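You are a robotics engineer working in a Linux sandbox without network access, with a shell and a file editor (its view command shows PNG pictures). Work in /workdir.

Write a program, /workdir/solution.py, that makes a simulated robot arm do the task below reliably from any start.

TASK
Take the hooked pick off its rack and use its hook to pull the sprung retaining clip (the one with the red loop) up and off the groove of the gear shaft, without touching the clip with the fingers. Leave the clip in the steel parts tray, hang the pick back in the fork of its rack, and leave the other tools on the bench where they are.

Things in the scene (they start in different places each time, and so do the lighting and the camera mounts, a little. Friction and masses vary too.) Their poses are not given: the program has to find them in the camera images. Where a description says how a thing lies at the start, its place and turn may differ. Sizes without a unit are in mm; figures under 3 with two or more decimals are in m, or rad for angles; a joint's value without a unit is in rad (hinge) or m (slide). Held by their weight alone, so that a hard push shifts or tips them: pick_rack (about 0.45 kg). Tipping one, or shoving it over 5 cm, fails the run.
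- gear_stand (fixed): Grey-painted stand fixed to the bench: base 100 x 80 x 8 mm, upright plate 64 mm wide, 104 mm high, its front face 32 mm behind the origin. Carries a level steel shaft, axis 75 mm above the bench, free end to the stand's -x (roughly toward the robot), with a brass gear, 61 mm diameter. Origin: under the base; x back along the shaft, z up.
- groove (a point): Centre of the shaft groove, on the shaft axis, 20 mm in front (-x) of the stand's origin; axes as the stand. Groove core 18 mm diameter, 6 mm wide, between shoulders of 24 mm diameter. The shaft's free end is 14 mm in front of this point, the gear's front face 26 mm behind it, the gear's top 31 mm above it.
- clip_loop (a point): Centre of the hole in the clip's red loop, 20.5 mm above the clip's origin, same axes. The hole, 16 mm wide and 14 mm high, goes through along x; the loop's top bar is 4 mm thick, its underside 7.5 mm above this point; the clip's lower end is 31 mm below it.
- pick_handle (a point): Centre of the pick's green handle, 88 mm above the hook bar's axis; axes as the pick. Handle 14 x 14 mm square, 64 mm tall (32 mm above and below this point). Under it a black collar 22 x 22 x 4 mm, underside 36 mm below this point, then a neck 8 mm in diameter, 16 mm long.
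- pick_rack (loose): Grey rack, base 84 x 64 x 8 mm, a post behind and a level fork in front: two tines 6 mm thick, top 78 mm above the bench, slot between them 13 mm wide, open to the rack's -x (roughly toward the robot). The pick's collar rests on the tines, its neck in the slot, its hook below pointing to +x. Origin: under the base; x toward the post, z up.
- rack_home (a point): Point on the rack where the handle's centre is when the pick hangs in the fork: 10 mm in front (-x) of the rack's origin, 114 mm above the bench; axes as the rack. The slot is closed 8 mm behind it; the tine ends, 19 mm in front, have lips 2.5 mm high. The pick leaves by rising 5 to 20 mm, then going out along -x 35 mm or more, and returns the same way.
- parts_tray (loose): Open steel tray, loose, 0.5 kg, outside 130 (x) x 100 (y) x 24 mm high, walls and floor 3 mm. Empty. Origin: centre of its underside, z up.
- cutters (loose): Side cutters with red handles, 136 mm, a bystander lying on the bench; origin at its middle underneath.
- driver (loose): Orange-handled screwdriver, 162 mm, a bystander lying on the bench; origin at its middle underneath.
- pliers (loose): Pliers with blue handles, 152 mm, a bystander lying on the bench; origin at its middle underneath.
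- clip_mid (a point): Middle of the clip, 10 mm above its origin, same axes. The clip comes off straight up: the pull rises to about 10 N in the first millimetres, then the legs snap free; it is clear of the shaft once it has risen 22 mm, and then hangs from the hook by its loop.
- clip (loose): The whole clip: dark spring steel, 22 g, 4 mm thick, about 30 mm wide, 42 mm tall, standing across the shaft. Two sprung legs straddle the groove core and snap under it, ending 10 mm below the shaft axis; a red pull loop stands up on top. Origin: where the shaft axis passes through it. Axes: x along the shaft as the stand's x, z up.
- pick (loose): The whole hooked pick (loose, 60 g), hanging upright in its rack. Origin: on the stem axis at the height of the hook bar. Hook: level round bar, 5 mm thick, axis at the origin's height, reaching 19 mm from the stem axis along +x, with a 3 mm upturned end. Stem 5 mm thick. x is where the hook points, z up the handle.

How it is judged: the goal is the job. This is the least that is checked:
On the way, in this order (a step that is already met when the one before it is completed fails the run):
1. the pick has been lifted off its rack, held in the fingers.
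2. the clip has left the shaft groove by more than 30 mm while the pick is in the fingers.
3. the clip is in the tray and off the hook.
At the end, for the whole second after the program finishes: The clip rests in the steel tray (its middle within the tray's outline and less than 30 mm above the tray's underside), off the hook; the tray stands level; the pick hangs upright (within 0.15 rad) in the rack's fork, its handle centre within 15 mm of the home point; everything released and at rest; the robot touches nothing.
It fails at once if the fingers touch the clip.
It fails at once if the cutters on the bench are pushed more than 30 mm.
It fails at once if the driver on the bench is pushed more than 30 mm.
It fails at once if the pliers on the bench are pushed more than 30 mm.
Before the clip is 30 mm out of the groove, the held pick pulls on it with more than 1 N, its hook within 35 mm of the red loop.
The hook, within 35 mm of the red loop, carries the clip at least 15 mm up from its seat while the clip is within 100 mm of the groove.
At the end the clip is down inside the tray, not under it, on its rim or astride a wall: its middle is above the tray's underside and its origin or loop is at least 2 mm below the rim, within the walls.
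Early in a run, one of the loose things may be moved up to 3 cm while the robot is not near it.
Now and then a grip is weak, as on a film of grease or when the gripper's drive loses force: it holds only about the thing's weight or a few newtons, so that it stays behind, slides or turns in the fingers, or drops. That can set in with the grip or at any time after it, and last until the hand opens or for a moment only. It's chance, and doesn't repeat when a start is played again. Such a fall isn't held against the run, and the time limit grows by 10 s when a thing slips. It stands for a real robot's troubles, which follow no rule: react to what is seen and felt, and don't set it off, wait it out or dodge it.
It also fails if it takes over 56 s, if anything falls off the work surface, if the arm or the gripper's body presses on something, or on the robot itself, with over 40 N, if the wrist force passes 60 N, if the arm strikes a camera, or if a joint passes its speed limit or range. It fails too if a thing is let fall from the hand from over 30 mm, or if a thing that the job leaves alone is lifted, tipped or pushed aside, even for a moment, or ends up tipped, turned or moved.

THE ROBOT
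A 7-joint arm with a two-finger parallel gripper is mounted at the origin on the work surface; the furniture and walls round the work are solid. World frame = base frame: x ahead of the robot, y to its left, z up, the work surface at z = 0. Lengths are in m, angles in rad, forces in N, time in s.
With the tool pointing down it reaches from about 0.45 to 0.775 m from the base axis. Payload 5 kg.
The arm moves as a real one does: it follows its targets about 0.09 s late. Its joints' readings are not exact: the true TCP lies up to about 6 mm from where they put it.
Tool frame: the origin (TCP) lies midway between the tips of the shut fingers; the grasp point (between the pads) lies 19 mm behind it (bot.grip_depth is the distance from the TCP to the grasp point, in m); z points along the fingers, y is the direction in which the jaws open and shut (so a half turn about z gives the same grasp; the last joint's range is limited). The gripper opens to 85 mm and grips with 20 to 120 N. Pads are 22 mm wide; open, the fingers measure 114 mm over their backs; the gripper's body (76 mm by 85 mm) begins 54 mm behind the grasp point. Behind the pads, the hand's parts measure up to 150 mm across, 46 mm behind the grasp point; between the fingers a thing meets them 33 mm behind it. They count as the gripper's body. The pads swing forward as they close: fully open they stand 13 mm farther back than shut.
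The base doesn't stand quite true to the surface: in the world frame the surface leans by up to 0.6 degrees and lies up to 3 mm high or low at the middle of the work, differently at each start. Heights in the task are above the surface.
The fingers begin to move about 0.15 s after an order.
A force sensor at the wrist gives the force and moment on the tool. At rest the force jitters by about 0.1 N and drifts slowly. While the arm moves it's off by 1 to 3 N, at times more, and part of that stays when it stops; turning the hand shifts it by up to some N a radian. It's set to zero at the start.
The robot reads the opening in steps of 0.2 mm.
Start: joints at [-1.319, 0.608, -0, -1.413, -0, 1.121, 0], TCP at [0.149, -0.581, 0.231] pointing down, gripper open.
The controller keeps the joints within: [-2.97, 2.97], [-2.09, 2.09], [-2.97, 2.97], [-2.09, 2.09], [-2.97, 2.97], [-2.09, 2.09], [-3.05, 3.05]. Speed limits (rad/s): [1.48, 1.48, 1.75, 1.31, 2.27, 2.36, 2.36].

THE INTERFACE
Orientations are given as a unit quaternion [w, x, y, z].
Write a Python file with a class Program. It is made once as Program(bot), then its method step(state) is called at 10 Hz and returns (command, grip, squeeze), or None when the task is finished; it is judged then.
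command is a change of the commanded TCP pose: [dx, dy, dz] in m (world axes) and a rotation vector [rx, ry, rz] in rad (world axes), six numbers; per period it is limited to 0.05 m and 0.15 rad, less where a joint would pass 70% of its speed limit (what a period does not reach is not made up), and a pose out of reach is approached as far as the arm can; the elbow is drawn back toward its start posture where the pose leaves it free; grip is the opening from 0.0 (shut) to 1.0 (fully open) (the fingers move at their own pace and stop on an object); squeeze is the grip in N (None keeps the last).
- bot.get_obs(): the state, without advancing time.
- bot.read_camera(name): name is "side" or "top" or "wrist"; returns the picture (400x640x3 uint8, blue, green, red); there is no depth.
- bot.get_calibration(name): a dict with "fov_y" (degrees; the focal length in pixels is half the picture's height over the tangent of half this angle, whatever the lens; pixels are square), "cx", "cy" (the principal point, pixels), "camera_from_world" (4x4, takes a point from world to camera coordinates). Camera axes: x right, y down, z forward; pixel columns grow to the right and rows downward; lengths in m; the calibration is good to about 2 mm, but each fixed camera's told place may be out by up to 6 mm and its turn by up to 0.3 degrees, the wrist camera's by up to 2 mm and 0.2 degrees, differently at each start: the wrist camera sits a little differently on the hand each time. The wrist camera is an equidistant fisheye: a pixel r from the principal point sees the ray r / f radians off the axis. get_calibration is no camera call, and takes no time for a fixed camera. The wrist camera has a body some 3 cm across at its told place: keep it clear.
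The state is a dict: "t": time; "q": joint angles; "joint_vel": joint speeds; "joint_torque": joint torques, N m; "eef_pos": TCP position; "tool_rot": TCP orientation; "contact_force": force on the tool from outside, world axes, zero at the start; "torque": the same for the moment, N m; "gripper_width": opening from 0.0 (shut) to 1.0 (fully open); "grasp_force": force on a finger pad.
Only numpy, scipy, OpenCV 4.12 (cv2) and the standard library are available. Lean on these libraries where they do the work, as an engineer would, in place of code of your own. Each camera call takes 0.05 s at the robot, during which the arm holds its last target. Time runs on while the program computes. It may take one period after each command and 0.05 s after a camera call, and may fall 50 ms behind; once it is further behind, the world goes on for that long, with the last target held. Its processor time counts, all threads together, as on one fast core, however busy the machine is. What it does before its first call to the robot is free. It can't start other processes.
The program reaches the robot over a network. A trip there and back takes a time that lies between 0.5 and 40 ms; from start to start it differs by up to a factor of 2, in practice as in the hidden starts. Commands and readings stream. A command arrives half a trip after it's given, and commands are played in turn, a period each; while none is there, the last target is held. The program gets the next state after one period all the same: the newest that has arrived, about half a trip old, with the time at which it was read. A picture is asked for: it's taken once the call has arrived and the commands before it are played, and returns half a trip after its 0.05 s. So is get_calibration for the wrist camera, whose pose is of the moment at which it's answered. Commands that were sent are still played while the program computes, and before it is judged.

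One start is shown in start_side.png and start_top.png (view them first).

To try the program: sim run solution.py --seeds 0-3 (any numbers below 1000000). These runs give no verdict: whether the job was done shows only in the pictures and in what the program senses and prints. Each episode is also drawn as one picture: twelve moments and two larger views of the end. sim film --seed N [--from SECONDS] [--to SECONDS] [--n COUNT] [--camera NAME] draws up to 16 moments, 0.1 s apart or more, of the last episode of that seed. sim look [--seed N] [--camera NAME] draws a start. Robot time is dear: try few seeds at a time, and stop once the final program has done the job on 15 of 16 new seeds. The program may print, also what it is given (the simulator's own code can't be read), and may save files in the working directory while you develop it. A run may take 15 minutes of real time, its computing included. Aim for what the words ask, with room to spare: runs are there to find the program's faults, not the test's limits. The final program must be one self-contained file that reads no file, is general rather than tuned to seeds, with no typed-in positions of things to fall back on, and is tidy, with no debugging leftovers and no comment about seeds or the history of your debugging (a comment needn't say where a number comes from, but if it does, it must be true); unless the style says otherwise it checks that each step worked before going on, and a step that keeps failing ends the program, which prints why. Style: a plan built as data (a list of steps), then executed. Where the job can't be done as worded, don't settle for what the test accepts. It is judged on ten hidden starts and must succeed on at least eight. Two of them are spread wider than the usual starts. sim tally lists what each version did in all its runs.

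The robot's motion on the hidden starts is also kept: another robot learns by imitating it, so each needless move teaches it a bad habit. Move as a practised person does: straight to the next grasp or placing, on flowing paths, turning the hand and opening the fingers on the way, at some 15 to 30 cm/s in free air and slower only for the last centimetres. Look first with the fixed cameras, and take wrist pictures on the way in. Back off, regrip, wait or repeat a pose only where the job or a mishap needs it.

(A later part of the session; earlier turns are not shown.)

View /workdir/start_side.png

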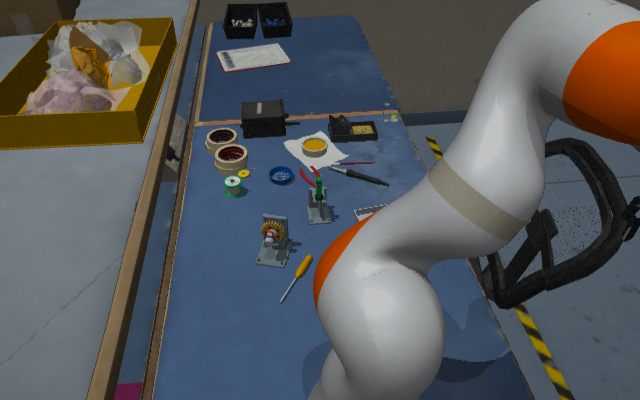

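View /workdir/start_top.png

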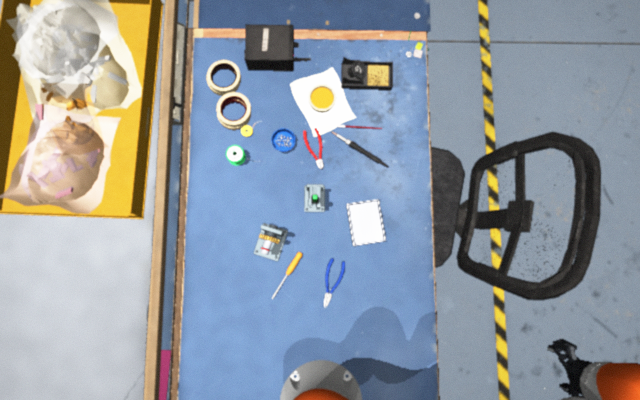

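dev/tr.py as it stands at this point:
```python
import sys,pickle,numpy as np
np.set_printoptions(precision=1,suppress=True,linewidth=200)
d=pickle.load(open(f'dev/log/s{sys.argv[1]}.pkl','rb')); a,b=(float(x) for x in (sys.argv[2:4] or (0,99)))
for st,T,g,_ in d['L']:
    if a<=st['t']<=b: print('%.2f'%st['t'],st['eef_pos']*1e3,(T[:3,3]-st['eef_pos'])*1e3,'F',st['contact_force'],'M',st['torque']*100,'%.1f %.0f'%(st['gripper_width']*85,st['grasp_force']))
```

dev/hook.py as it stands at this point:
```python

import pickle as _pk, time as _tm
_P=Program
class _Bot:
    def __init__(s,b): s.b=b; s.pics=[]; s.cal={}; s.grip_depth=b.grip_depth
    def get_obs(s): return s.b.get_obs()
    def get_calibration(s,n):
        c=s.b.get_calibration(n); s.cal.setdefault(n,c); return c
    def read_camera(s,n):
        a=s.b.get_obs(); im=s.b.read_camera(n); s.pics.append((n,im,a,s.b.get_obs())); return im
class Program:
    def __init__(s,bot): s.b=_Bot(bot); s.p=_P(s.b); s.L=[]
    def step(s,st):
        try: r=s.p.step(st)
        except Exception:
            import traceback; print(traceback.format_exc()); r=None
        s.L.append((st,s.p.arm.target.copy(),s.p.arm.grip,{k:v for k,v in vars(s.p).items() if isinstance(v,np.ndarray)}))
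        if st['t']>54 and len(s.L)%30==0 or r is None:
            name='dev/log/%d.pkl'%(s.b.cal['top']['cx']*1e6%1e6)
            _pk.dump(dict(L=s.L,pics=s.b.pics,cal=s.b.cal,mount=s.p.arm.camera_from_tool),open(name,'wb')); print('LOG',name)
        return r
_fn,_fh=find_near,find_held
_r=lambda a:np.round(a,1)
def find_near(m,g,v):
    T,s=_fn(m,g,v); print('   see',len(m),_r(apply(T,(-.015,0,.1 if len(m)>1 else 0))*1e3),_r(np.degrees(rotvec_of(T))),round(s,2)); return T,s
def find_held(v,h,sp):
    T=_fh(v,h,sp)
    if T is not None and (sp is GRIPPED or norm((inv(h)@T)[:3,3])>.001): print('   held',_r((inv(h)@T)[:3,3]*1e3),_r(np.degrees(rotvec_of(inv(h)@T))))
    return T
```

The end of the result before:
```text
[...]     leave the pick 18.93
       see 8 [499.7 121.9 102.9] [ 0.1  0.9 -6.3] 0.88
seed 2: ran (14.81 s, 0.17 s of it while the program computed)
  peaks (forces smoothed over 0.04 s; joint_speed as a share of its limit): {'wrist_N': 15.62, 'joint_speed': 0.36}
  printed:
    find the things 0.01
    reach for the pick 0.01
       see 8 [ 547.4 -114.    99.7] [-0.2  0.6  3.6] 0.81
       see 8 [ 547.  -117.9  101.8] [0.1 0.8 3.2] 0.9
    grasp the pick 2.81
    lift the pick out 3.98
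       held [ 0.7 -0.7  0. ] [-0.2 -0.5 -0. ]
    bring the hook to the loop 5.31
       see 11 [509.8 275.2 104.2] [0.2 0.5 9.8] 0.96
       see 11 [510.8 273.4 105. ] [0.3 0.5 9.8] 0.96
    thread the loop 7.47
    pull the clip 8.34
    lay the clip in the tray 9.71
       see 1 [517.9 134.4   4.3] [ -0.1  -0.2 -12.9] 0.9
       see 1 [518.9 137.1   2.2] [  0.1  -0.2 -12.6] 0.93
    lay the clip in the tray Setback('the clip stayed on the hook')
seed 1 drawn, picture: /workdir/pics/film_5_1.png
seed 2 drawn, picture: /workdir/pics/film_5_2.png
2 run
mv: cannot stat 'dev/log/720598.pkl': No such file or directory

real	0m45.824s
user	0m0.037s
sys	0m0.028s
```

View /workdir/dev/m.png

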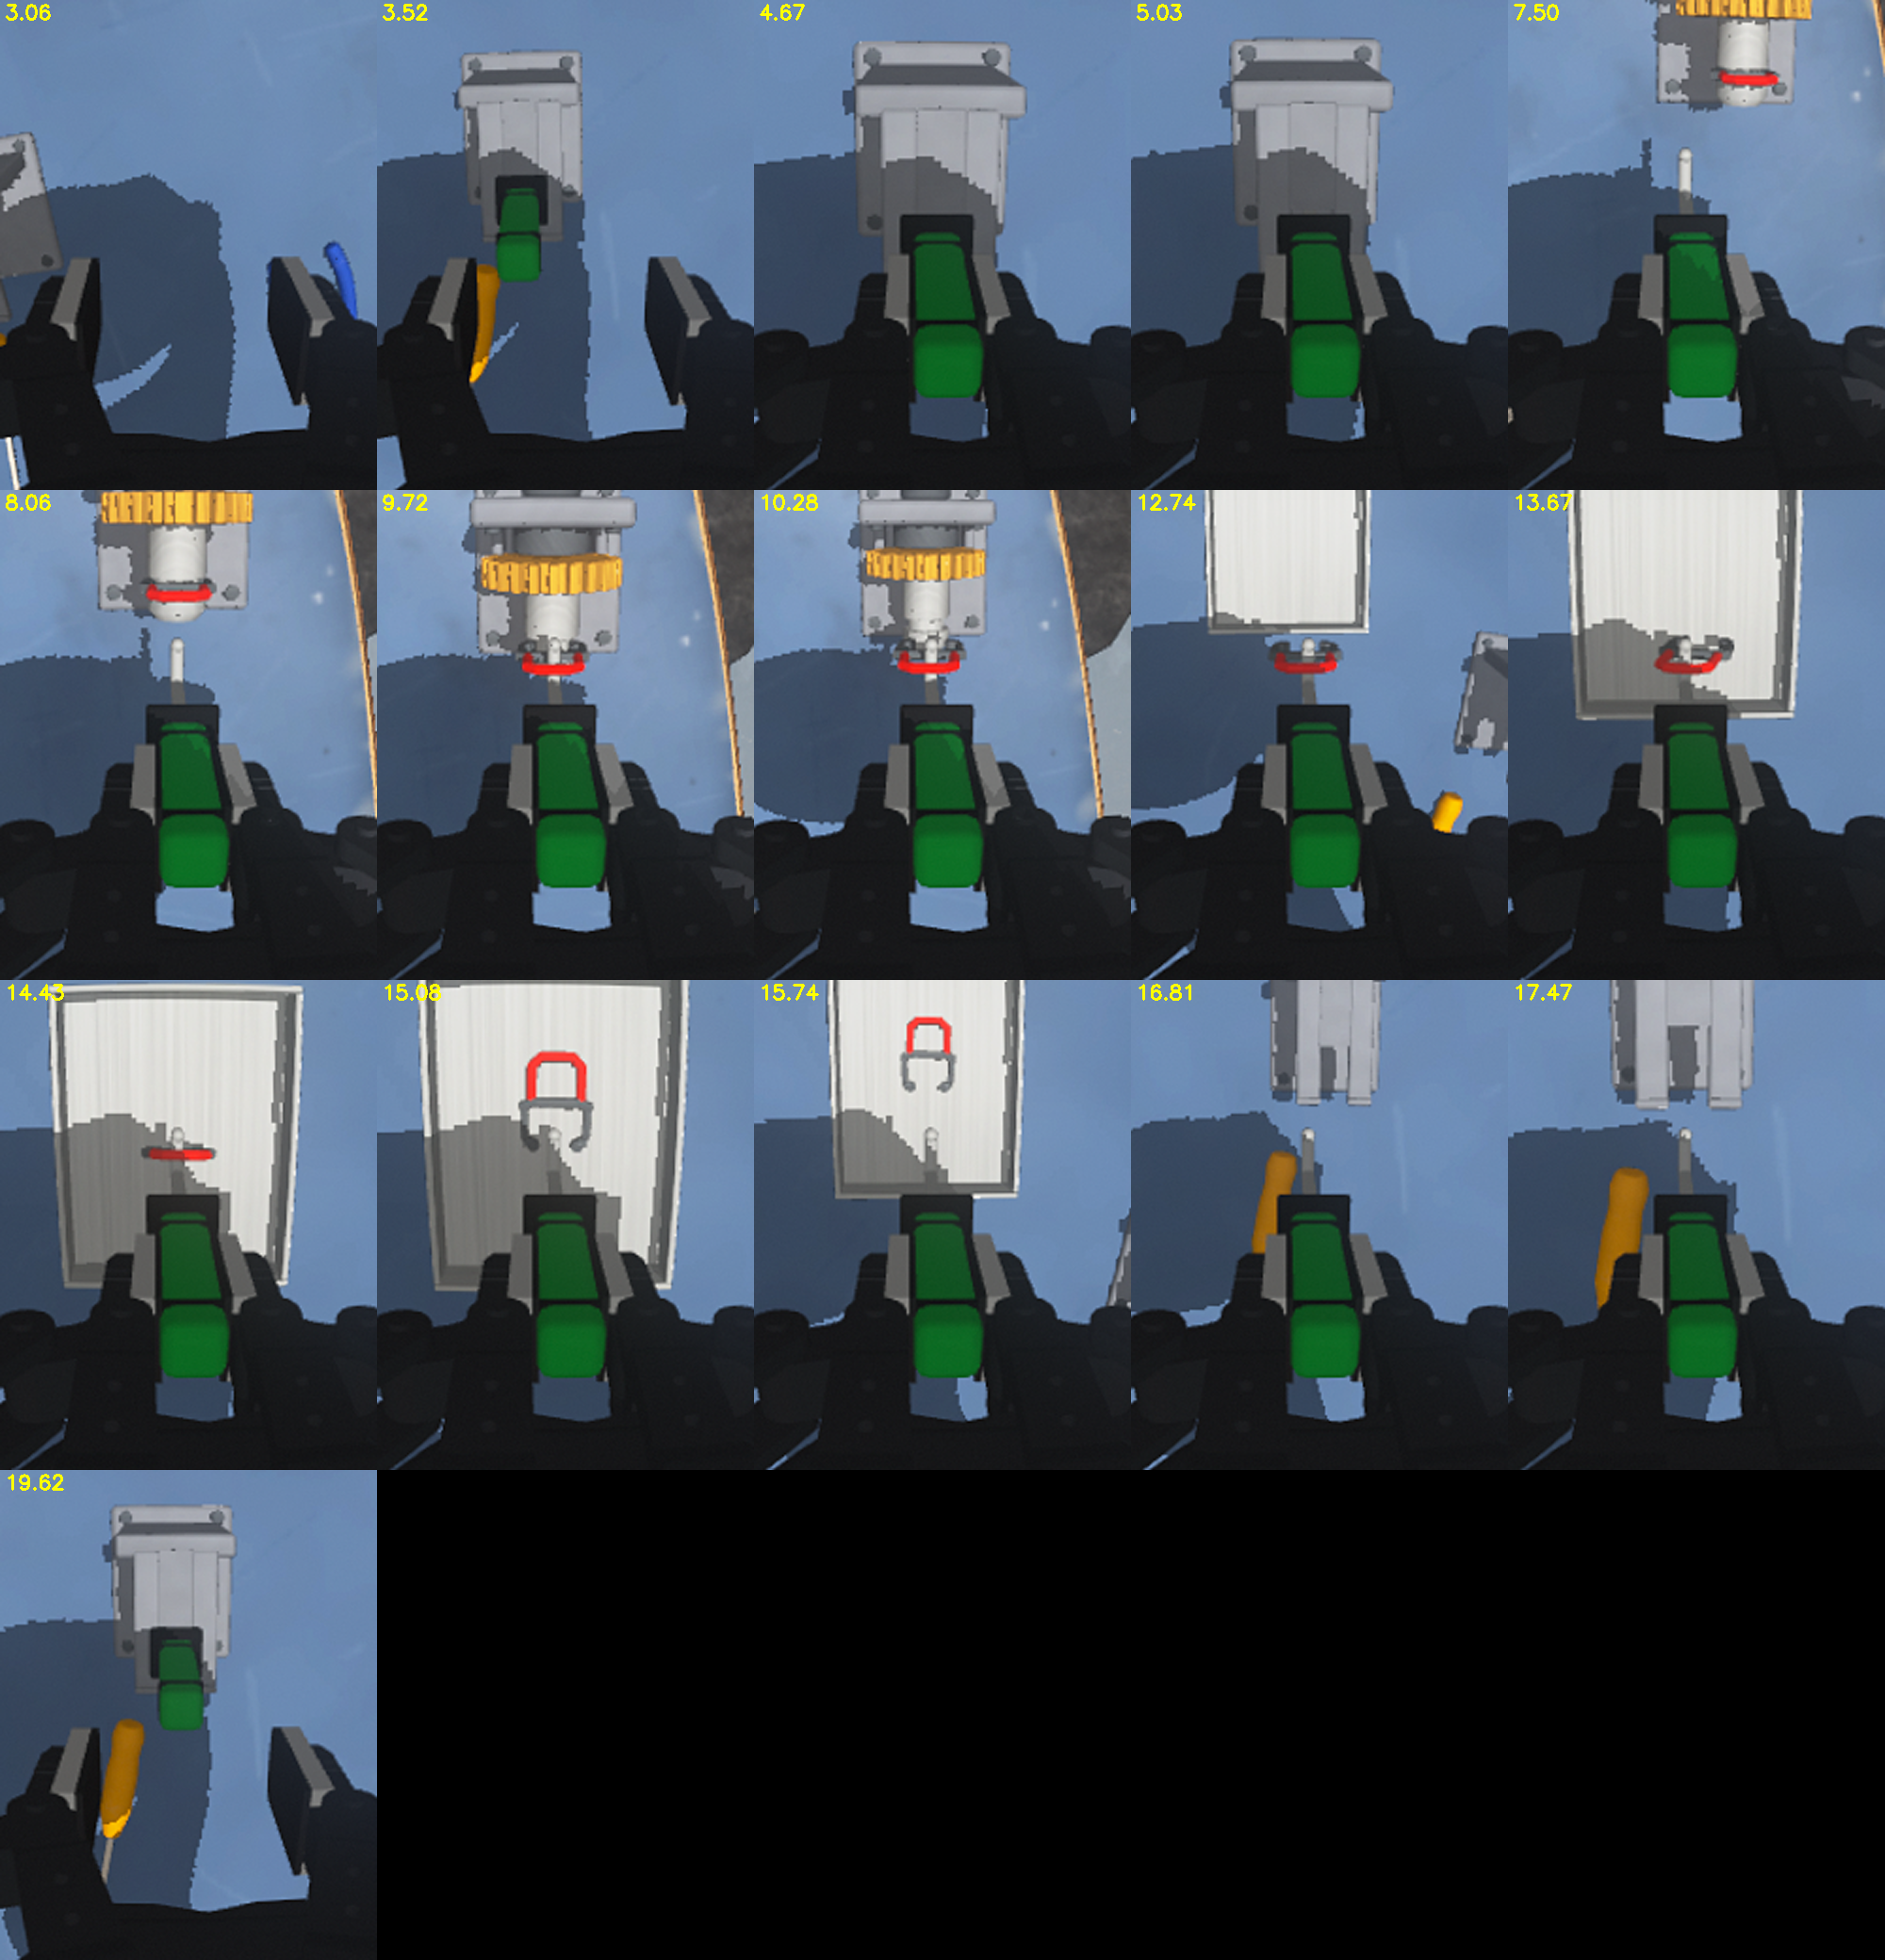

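```bash
cd /workdir; sed -i "s/s.b.cal\['top'\]\['cx'\]\*1e6%1e6/s.b.cal['top']['camera_from_world'][0][3]*1e9%1e6/" dev/hook.py; ls dev dev/log; sim film --seed 2 --from 11.2 --to 13.6 --n 16 --camera wrist
```

View /workdir/pics/film_5_2.png

```text
dev:
all.txt
dims.py
dims2.py
go.sh
hook.py
job.py
lib.py
log
m.png
mot.py
out.txt
p0.pkl
p1.pkl
probe0.py
probe1.py
run.py
show.py
t2.py
top
tr.py
tri.py
ttop.py
vis.py

dev/log:
s0.pkl
s1.pkl
picture: /workdir/pics/part_0_2.png
```

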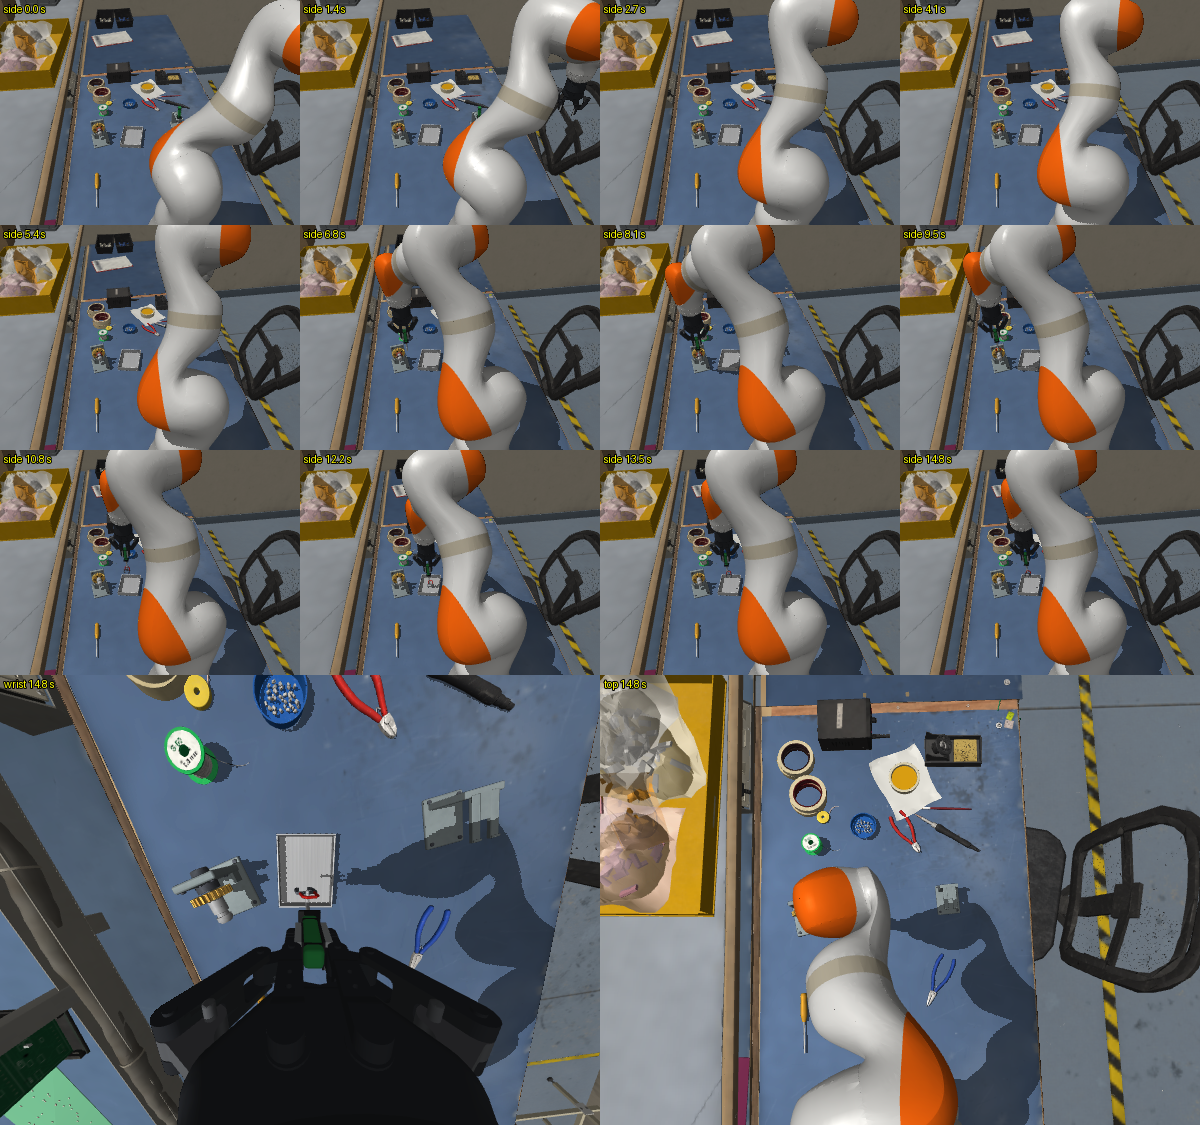

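```bash
cd /workdir; python3 -c "
import cv2,numpy as np
im=cv2.imread('pics/part_0_2.png');H,W=im.shape[:2];print(H,W);h,w=H//4,W//4
T=[cv2.resize(im[i*h+int(.3*h):i*h+int(.6*h),j*w+int(.4*w):j*w+int(.625*w)],(450,450),interpolation=cv2.INTER_CUBIC) for i in range(4) for j in range(4)]
cv2.imwrite('dev/m.png',np.vstack([np.hstack(T[i:i+4]) for i in (0,4,8,12)]))"; python3 dev/tr.py 1 4.2 5.6;  python3 dev/tr.py 1 8 10.4; python3 dev/tr.py 1 13.4 15.3; python3 dev/tr.py 1 17.3 20
```

View /workdir/dev/m.png

```text
900 1200
4.28 [505.4 120.9 107.2] [ 0.1  0.  -2.8] F [ 0.4  0.9 -1.4] M [ 0.6 -1.5  0.7] 45.1 0
4.38 [505.4 120.9 104.6] [ 0.1  0.  -0.2] F [ 0.2  1.  -0.5] M [ 1.4 -3.2  2.8] 45.1 0
4.47 [505.5 120.9 104.4] [0. 0. 0.] F [ 0.   0.8 -0.3] M [ 1.3 -3.7  1.1] 40.4 0
4.58 [505.5 120.9 104.4] [0. 0. 0.] F [ 0.3  0.8 -0.3] M [ 0.5 -1.9  0.4] 25.5 0
4.67 [505.6 120.9 104.4] [-0.  -0.3  3.2] F [-0.3  0.4  5.2] M [ 2.4 16.2  2.2] 12.9 78
4.83 [505.4 120.8 105.2] [ 0.1 -1.  10.2] F [ 0.1  1.  -1. ] M [ 2.4 -2.5  1.8] 12.9 78
4.93 [505.4 120.4 109.3] [ 0.1 -0.6  7.2] F [-0.1  0.8 -1.5] M [ 0.6 -2.6  1.6] 12.9 78
5.03 [505.6 119.9 114.8] [-2.6  0.2  1.7] F [0.5 0.6 0.7] M [-0.  -5.2  4. ] 12.9 78
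5.20 [504.9 119.8 116.4] [-13.3   1.8   0.9] F [ 0.8  1.1 -0.5] M [-1.7 -5.8  1.7] 12.9 78
5.30 [500.4 120.4 116.7] [-23.6   2.9   1.5] F [ 1.6  0.2 -0.4] M [ -0.7 -14.3  -0.2] 12.9 78
5.40 [489.1 121.9 117.4] [-25.8   2.7   1.7] F [ 0.9  0.1 -0.9] M [ 0.6 -8.4  0.9] 12.9 78
5.50 [474.9 123.5 118.4] [-16.9   1.5   2.8] F [ 0.2  0.3 -0.6] M [ 1.4 -2.6  0.5] 12.9 78
5.60 [463.4 124.6 119.6] [-5.2  0.4 11.3] F [-1.5  1.6 -1.2] M [1.5 5.  1.6] 12.9 78
8.06 [ 512.9 -243.8  176.5] [ 1.  -0.4 -1.7] F [-0.2  1.4 -1.5] M [-0.6 -4.   0.2] 12.9 78
8.22 [ 513.3 -244.   174.8] [ 3.8 -0.9 -0. ] F [ 0.3  1.2 -0.9] M [-0.7 -2.7  1.4] 12.9 78
8.32 [ 514.6 -244.3  174.8] [ 6.3 -1.6 -0.1] F [-0.4  0.6 -0.6] M [-1.3 -1.3  0.7] 12.9 78
8.42 [ 517.7 -245.1  174.8] [ 7.1 -1.7 -0.1] F [ 0.1  0.9 -0.3] M [-0.7 -2.1  2.2] 12.9 78
8.52 [ 521.5 -246.   174.8] [ 7.2 -1.7 -0.1] F [-0.2  0.9 -0.4] M [-0.2 -3.2  1.8] 12.9 78
8.62 [ 525.4 -247.   174.7] [ 7.2 -1.7 -0.1] F [ 0.1  1.2 -0.9] M [ 0.9 -2.4  3.3] 12.9 78
8.72 [ 529.3 -247.9  174.7] [ 7.2 -1.7 -0.1] F [ 0.   0.8 -0.9] M [ 1.1 -2.7  0.7] 12.9 78
8.82 [ 533.2 -248.8  174.6] [ 6.2 -1.4 -0. ] F [ 0.1  0.3 -0.4] M [-0.8 -4.6  0.7] 12.9 78
8.92 [ 536.8 -249.6  174.6] [ 3.  -0.7  0.5] F [-0.3  0.9 -0.8] M [-0.9 -3.2  0.9] 12.9 78
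9.02 [ 539.1 -250.2  174.7] [ 0.7 -0.2  2.4] F [ 0.7  0.5 -1.1] M [-0.8 -7.   1.3] 12.9 78
9.12 [ 539.6 -250.3  175.5] [ 0.2 -0.   4.1] F [ 0.3  0.4 -0.8] M [ 0.7 -4.7  0.8] 12.9 78
9.22 [ 539.8 -250.3  177.5] [ 0.1 -0.   4.6] F [ 0.5  0.8 -0.4] M [-1.1 -3.8  2.1] 12.9 78
9.32 [ 539.8 -250.3  179.9] [ 0.1 -0.   4.7] F [ 0.3  1.1 -7.6] M [-0.7 -2.4  0.1] 12.9 78
9.42 [ 539.6 -250.2  182. ] [ 0.4 -0.2  5.1] F [  0.2   0.7 -15.3] M [-4.1 -2.2  1.4] 12.9 78
9.52 [ 539.5 -250.2  184.3] [ 0.5 -0.2  5.3] F [  0.3   0.9 -14.6] M [-2.7 -1.1  1.7] 12.9 78
9.62 [ 539.7 -250.2  187. ] [ 0.4 -0.2  4.9] F [ 0.2  1.2 -7.8] M [ 7.1 -2.5  1.4] 12.9 79
9.72 [ 540.  -250.4  189.8] [ 0.2 -0.1  5.3] F [ 0.6  0.8 -0.3] M [-0.6 -5.2  2.7] 12.9 79
9.88 [ 540.1 -250.4  192.6] [ 0.3 -0.1 13.9] F [ 0.   0.8 -1.1] M [ 1.2 -3.1  0.7] 12.9 79
9.97 [ 540.  -250.3  197.6] [ 0.6 -0.2 24. ] F [-0.   0.9 -2.8] M [ 1.5 -2.7  0.5] 12.9 79
10.07 [ 540.3 -250.4  209.1] [ 0.6 -0.2 26.9] F [ 1.   0.6 -1.4] M [-0.5 -5.5  2.3] 12.9 79
10.18 [ 540.7 -250.6  223.6] [ 0.4 -0.1 20. ] F [ 0.7  1.2 -0.4] M [ 1.9 -2.4  2.5] 12.9 79
10.28 [ 541.1 -250.7  236.4] [0.8 1.5 7.7] F [ 0.7 -0.   0.5] M [ 0.4 -3.1  1.7] 12.9 79
13.47 [590.2 275.8 168.9] [  1.7  -0.8 -34.8] F [ 0.2  0.1 -0.4] M [-0.7 -1.2  1.6] 12.9 80
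13.57 [591.5 275.1 149.6] [  0.6  -0.2 -24.7] F [ 0.5  0.2 -0.5] M [-1.4 -4.6  1.9] 12.9 80
13.67 [591.8 274.9 133.7] [  2.5  -1.  -10.7] F [ 1.1  1.  -2.4] M [ 0.4 -1.   0.8] 12.9 80
13.82 [592.4 274.6 124.4] [ 6.5 -0.7 -3.1] F [ 0.3  1.4 -1.5] M [3.2 3.5 2.2] 12.9 80
13.93 [595.2 274.  122.7] [ 9.5  0.  -3.2] F [-0.2  1.  -1.2] M [0.4 1.2 0.3] 12.9 80
14.03 [599.9 273.9 121.1] [10.4  0.2 -3.4] F [ 0.1  0.5 -1.1] M [0.  0.6 2.6] 12.9 80
14.12 [605.5 274.  119.2] [10.6  0.2 -3.5] F [ 0.4  1.1 -0.8] M [-1.2 -2.9  1.2] 12.9 80
14.22 [611.2 274.1 117.3] [10.5  0.1 -3.4] F [ 0.2  1.  -0.1] M [ 1.7 -2.   2.1] 12.9 80
14.32 [616.9 274.2 115.4] [ 8.1  0.  -2.6] F [ 0.   1.1 -0.3] M [ 2.6 -3.2  2.3] 12.9 80
14.43 [621.9 274.2 113.8] [ 2.9  0.  -1.7] F [ 0.9  0.9 -1. ] M [-0.1 -3.8  2.8] 12.9 80
14.58 [624.8 274.3 112.6] [-1.8 -0.1 -3.1] F [ 0.2  1.3 -0.7] M [ 0.1 -4.   1.5] 12.9 80
14.68 [624.4 274.2 111.5] [-3.7 -0.  -5.3] F [ 0.7  1.  -0.2] M [ 1.8 -3.   2.2] 12.9 80
14.78 [622.6 274.2 108.8] [-4.2 -0.1 -6. ] F [ 0.6  0.6 -0.4] M [ 0.7 -3.  -0.7] 12.9 80
14.88 [620.4 274.2 105.6] [-4.1 -0.1 -5.9] F [ 0.5  1.  -0.2] M [ 0.4 -2.   3.3] 12.9 81
14.98 [618.1 274.1 102.4] [-2.8 -0.1 -4.1] F [ 0.6  0.6 -0.3] M [ 0.6 -1.6  0. ] 12.9 81
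15.08 [616.2 274.1  99.7] [-1.2 -0.   0.1] F [ 0.3  0.5 -0.6] M [ 0.1 -2.3 -0.4] 12.9 81
15.24 [615.1 274.   98.6] [-1.2  0.  10.1] F [ 0.5  0.9 -1.1] M [0.3 0.5 2. ] 12.9 81
17.37 [455.5 125.8 149.3] [ -0.1  -0.1 -29.4] F [ 0.4  0.  -2. ] M [ 0.4 -4.8  2.5] 12.9 81
17.47 [455.2 125.7 130.6] [  1.5  -0.3 -12.9] F [ 0.8  0.8 -2.2] M [-0.2 -4.1  0.7] 12.9 81
17.62 [455.6 125.6 119.5] [ 7.5 -0.7 -2.3] F [-0.   1.2 -0.6] M [ 2.1 -3.   3.8] 12.9 81
17.73 [458.1 125.3 117.8] [13.  -1.2 -1.2] F [-0.5  1.9 -0.8] M [0.3 3.1 2.8] 12.9 81
17.82 [464.4 124.8 117.1] [14.5 -1.5 -1.1] F [ 0.2  1.3 -0.7] M [ 1.7 -3.   0.6] 12.9 81
17.93 [472.2 124.1 116.5] [14.7 -1.6 -1.1] F [ 0.3  1.  -0.6] M [-1.2 -4.   1.3] 12.9 81
18.02 [480.1 123.2 115.9] [14.7 -1.8 -1.1] F [ 0.4  1.1 -0.8] M [-0.6 -2.8  0.2] 12.9 81
18.12 [488.1 122.3 115.3] [14.1 -1.9 -1. ] F [ 0.4  0.6 -0.3] M [ 1.4 -3.7  0.3] 12.9 81
18.23 [495.8 121.3 114.8] [ 9.  -1.3 -1.4] F [-0.   0.5 -0.3] M [-0.1 -1.9  0.6] 12.9 81
18.32 [502.  120.4 114.1] [ 2.8 -0.4 -4. ] F [ 1.   0.7 -0.3] M [-0.1 -6.8  0.7] 12.9 81
18.43 [504.5 120.1 112.6] [ 0.2 -0.  -5.7] F [0.5 0.9 0.1] M [-0.1 -5.8  1.9] 12.9 81
18.52 [504.8 120.  109.6] [-0.   0.  -3.5] F [ 0.1  1.  -0.1] M [ 0.1 -4.6  1.5] 12.9 81
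18.62 [504.7 120.  107. ] [ 0.1  0.  -0.9] F [ 0.2  0.5 -1.2] M [ 0.5 -2.8  1.8] 12.9 81
18.73 [504.7 120.  106.2] [ 0.1  0.  -0.1] F [ 0.4  0.6 -0.7] M [ 1.5 -2.5  0.6] 12.9 81
18.82 [504.7 120.  106.1] [0. 0. 0.] F [0.7 0.6 0.1] M [-0.8 -2.9  2.3] 17.5 0
18.93 [504.7 120.  106.1] [ 0. -0.  2.] F [0.7 0.7 0.1] M [-0.5 -3.   1.7] 32.2 0
19.02 [504.7 120.  106.6] [ 0.2 -0.  12.2] F [ 0.2  0.6 -0.1] M [ 0.5 -3.1  2.3] 44.7 0
19.12 [504.6 120.  110.6] [ 0.5 -0.  26.9] F [-0.2  0.1 -2.1] M [-0.  -2.4  1.5] 45.1 0
19.23 [504.8 120.  122.4] [ 0.6 -0.  34.9] F [ 0.8  0.4 -1.4] M [ 0.  -2.8  0.5] 45.1 0
19.32 [505.2 120.  140.6] [ 0.4 -0.1 31.4] F [ 0.5 -0.2 -0.4] M [ 0.8 -1.7 -1.2] 45.1 0
19.43 [505.6 120.  158.9] [ 0.1 -0.1 18. ] F [1.  0.7 1.1] M [ 1.7 -3.8  3. ] 45.1 0
19.52 [505.9 120.  171.7] [-0.2 -0.1  5.4] F [0.4 0.2 1. ] M [ 0.5 -0.9  0.6] 45.1 0
19.62 [505.9 120.  176.4] [-0.2 -0.1  0.6] F [0.1 0.7 0.8] M [ 1.5 -3.5  1.3] 45.1 0
```

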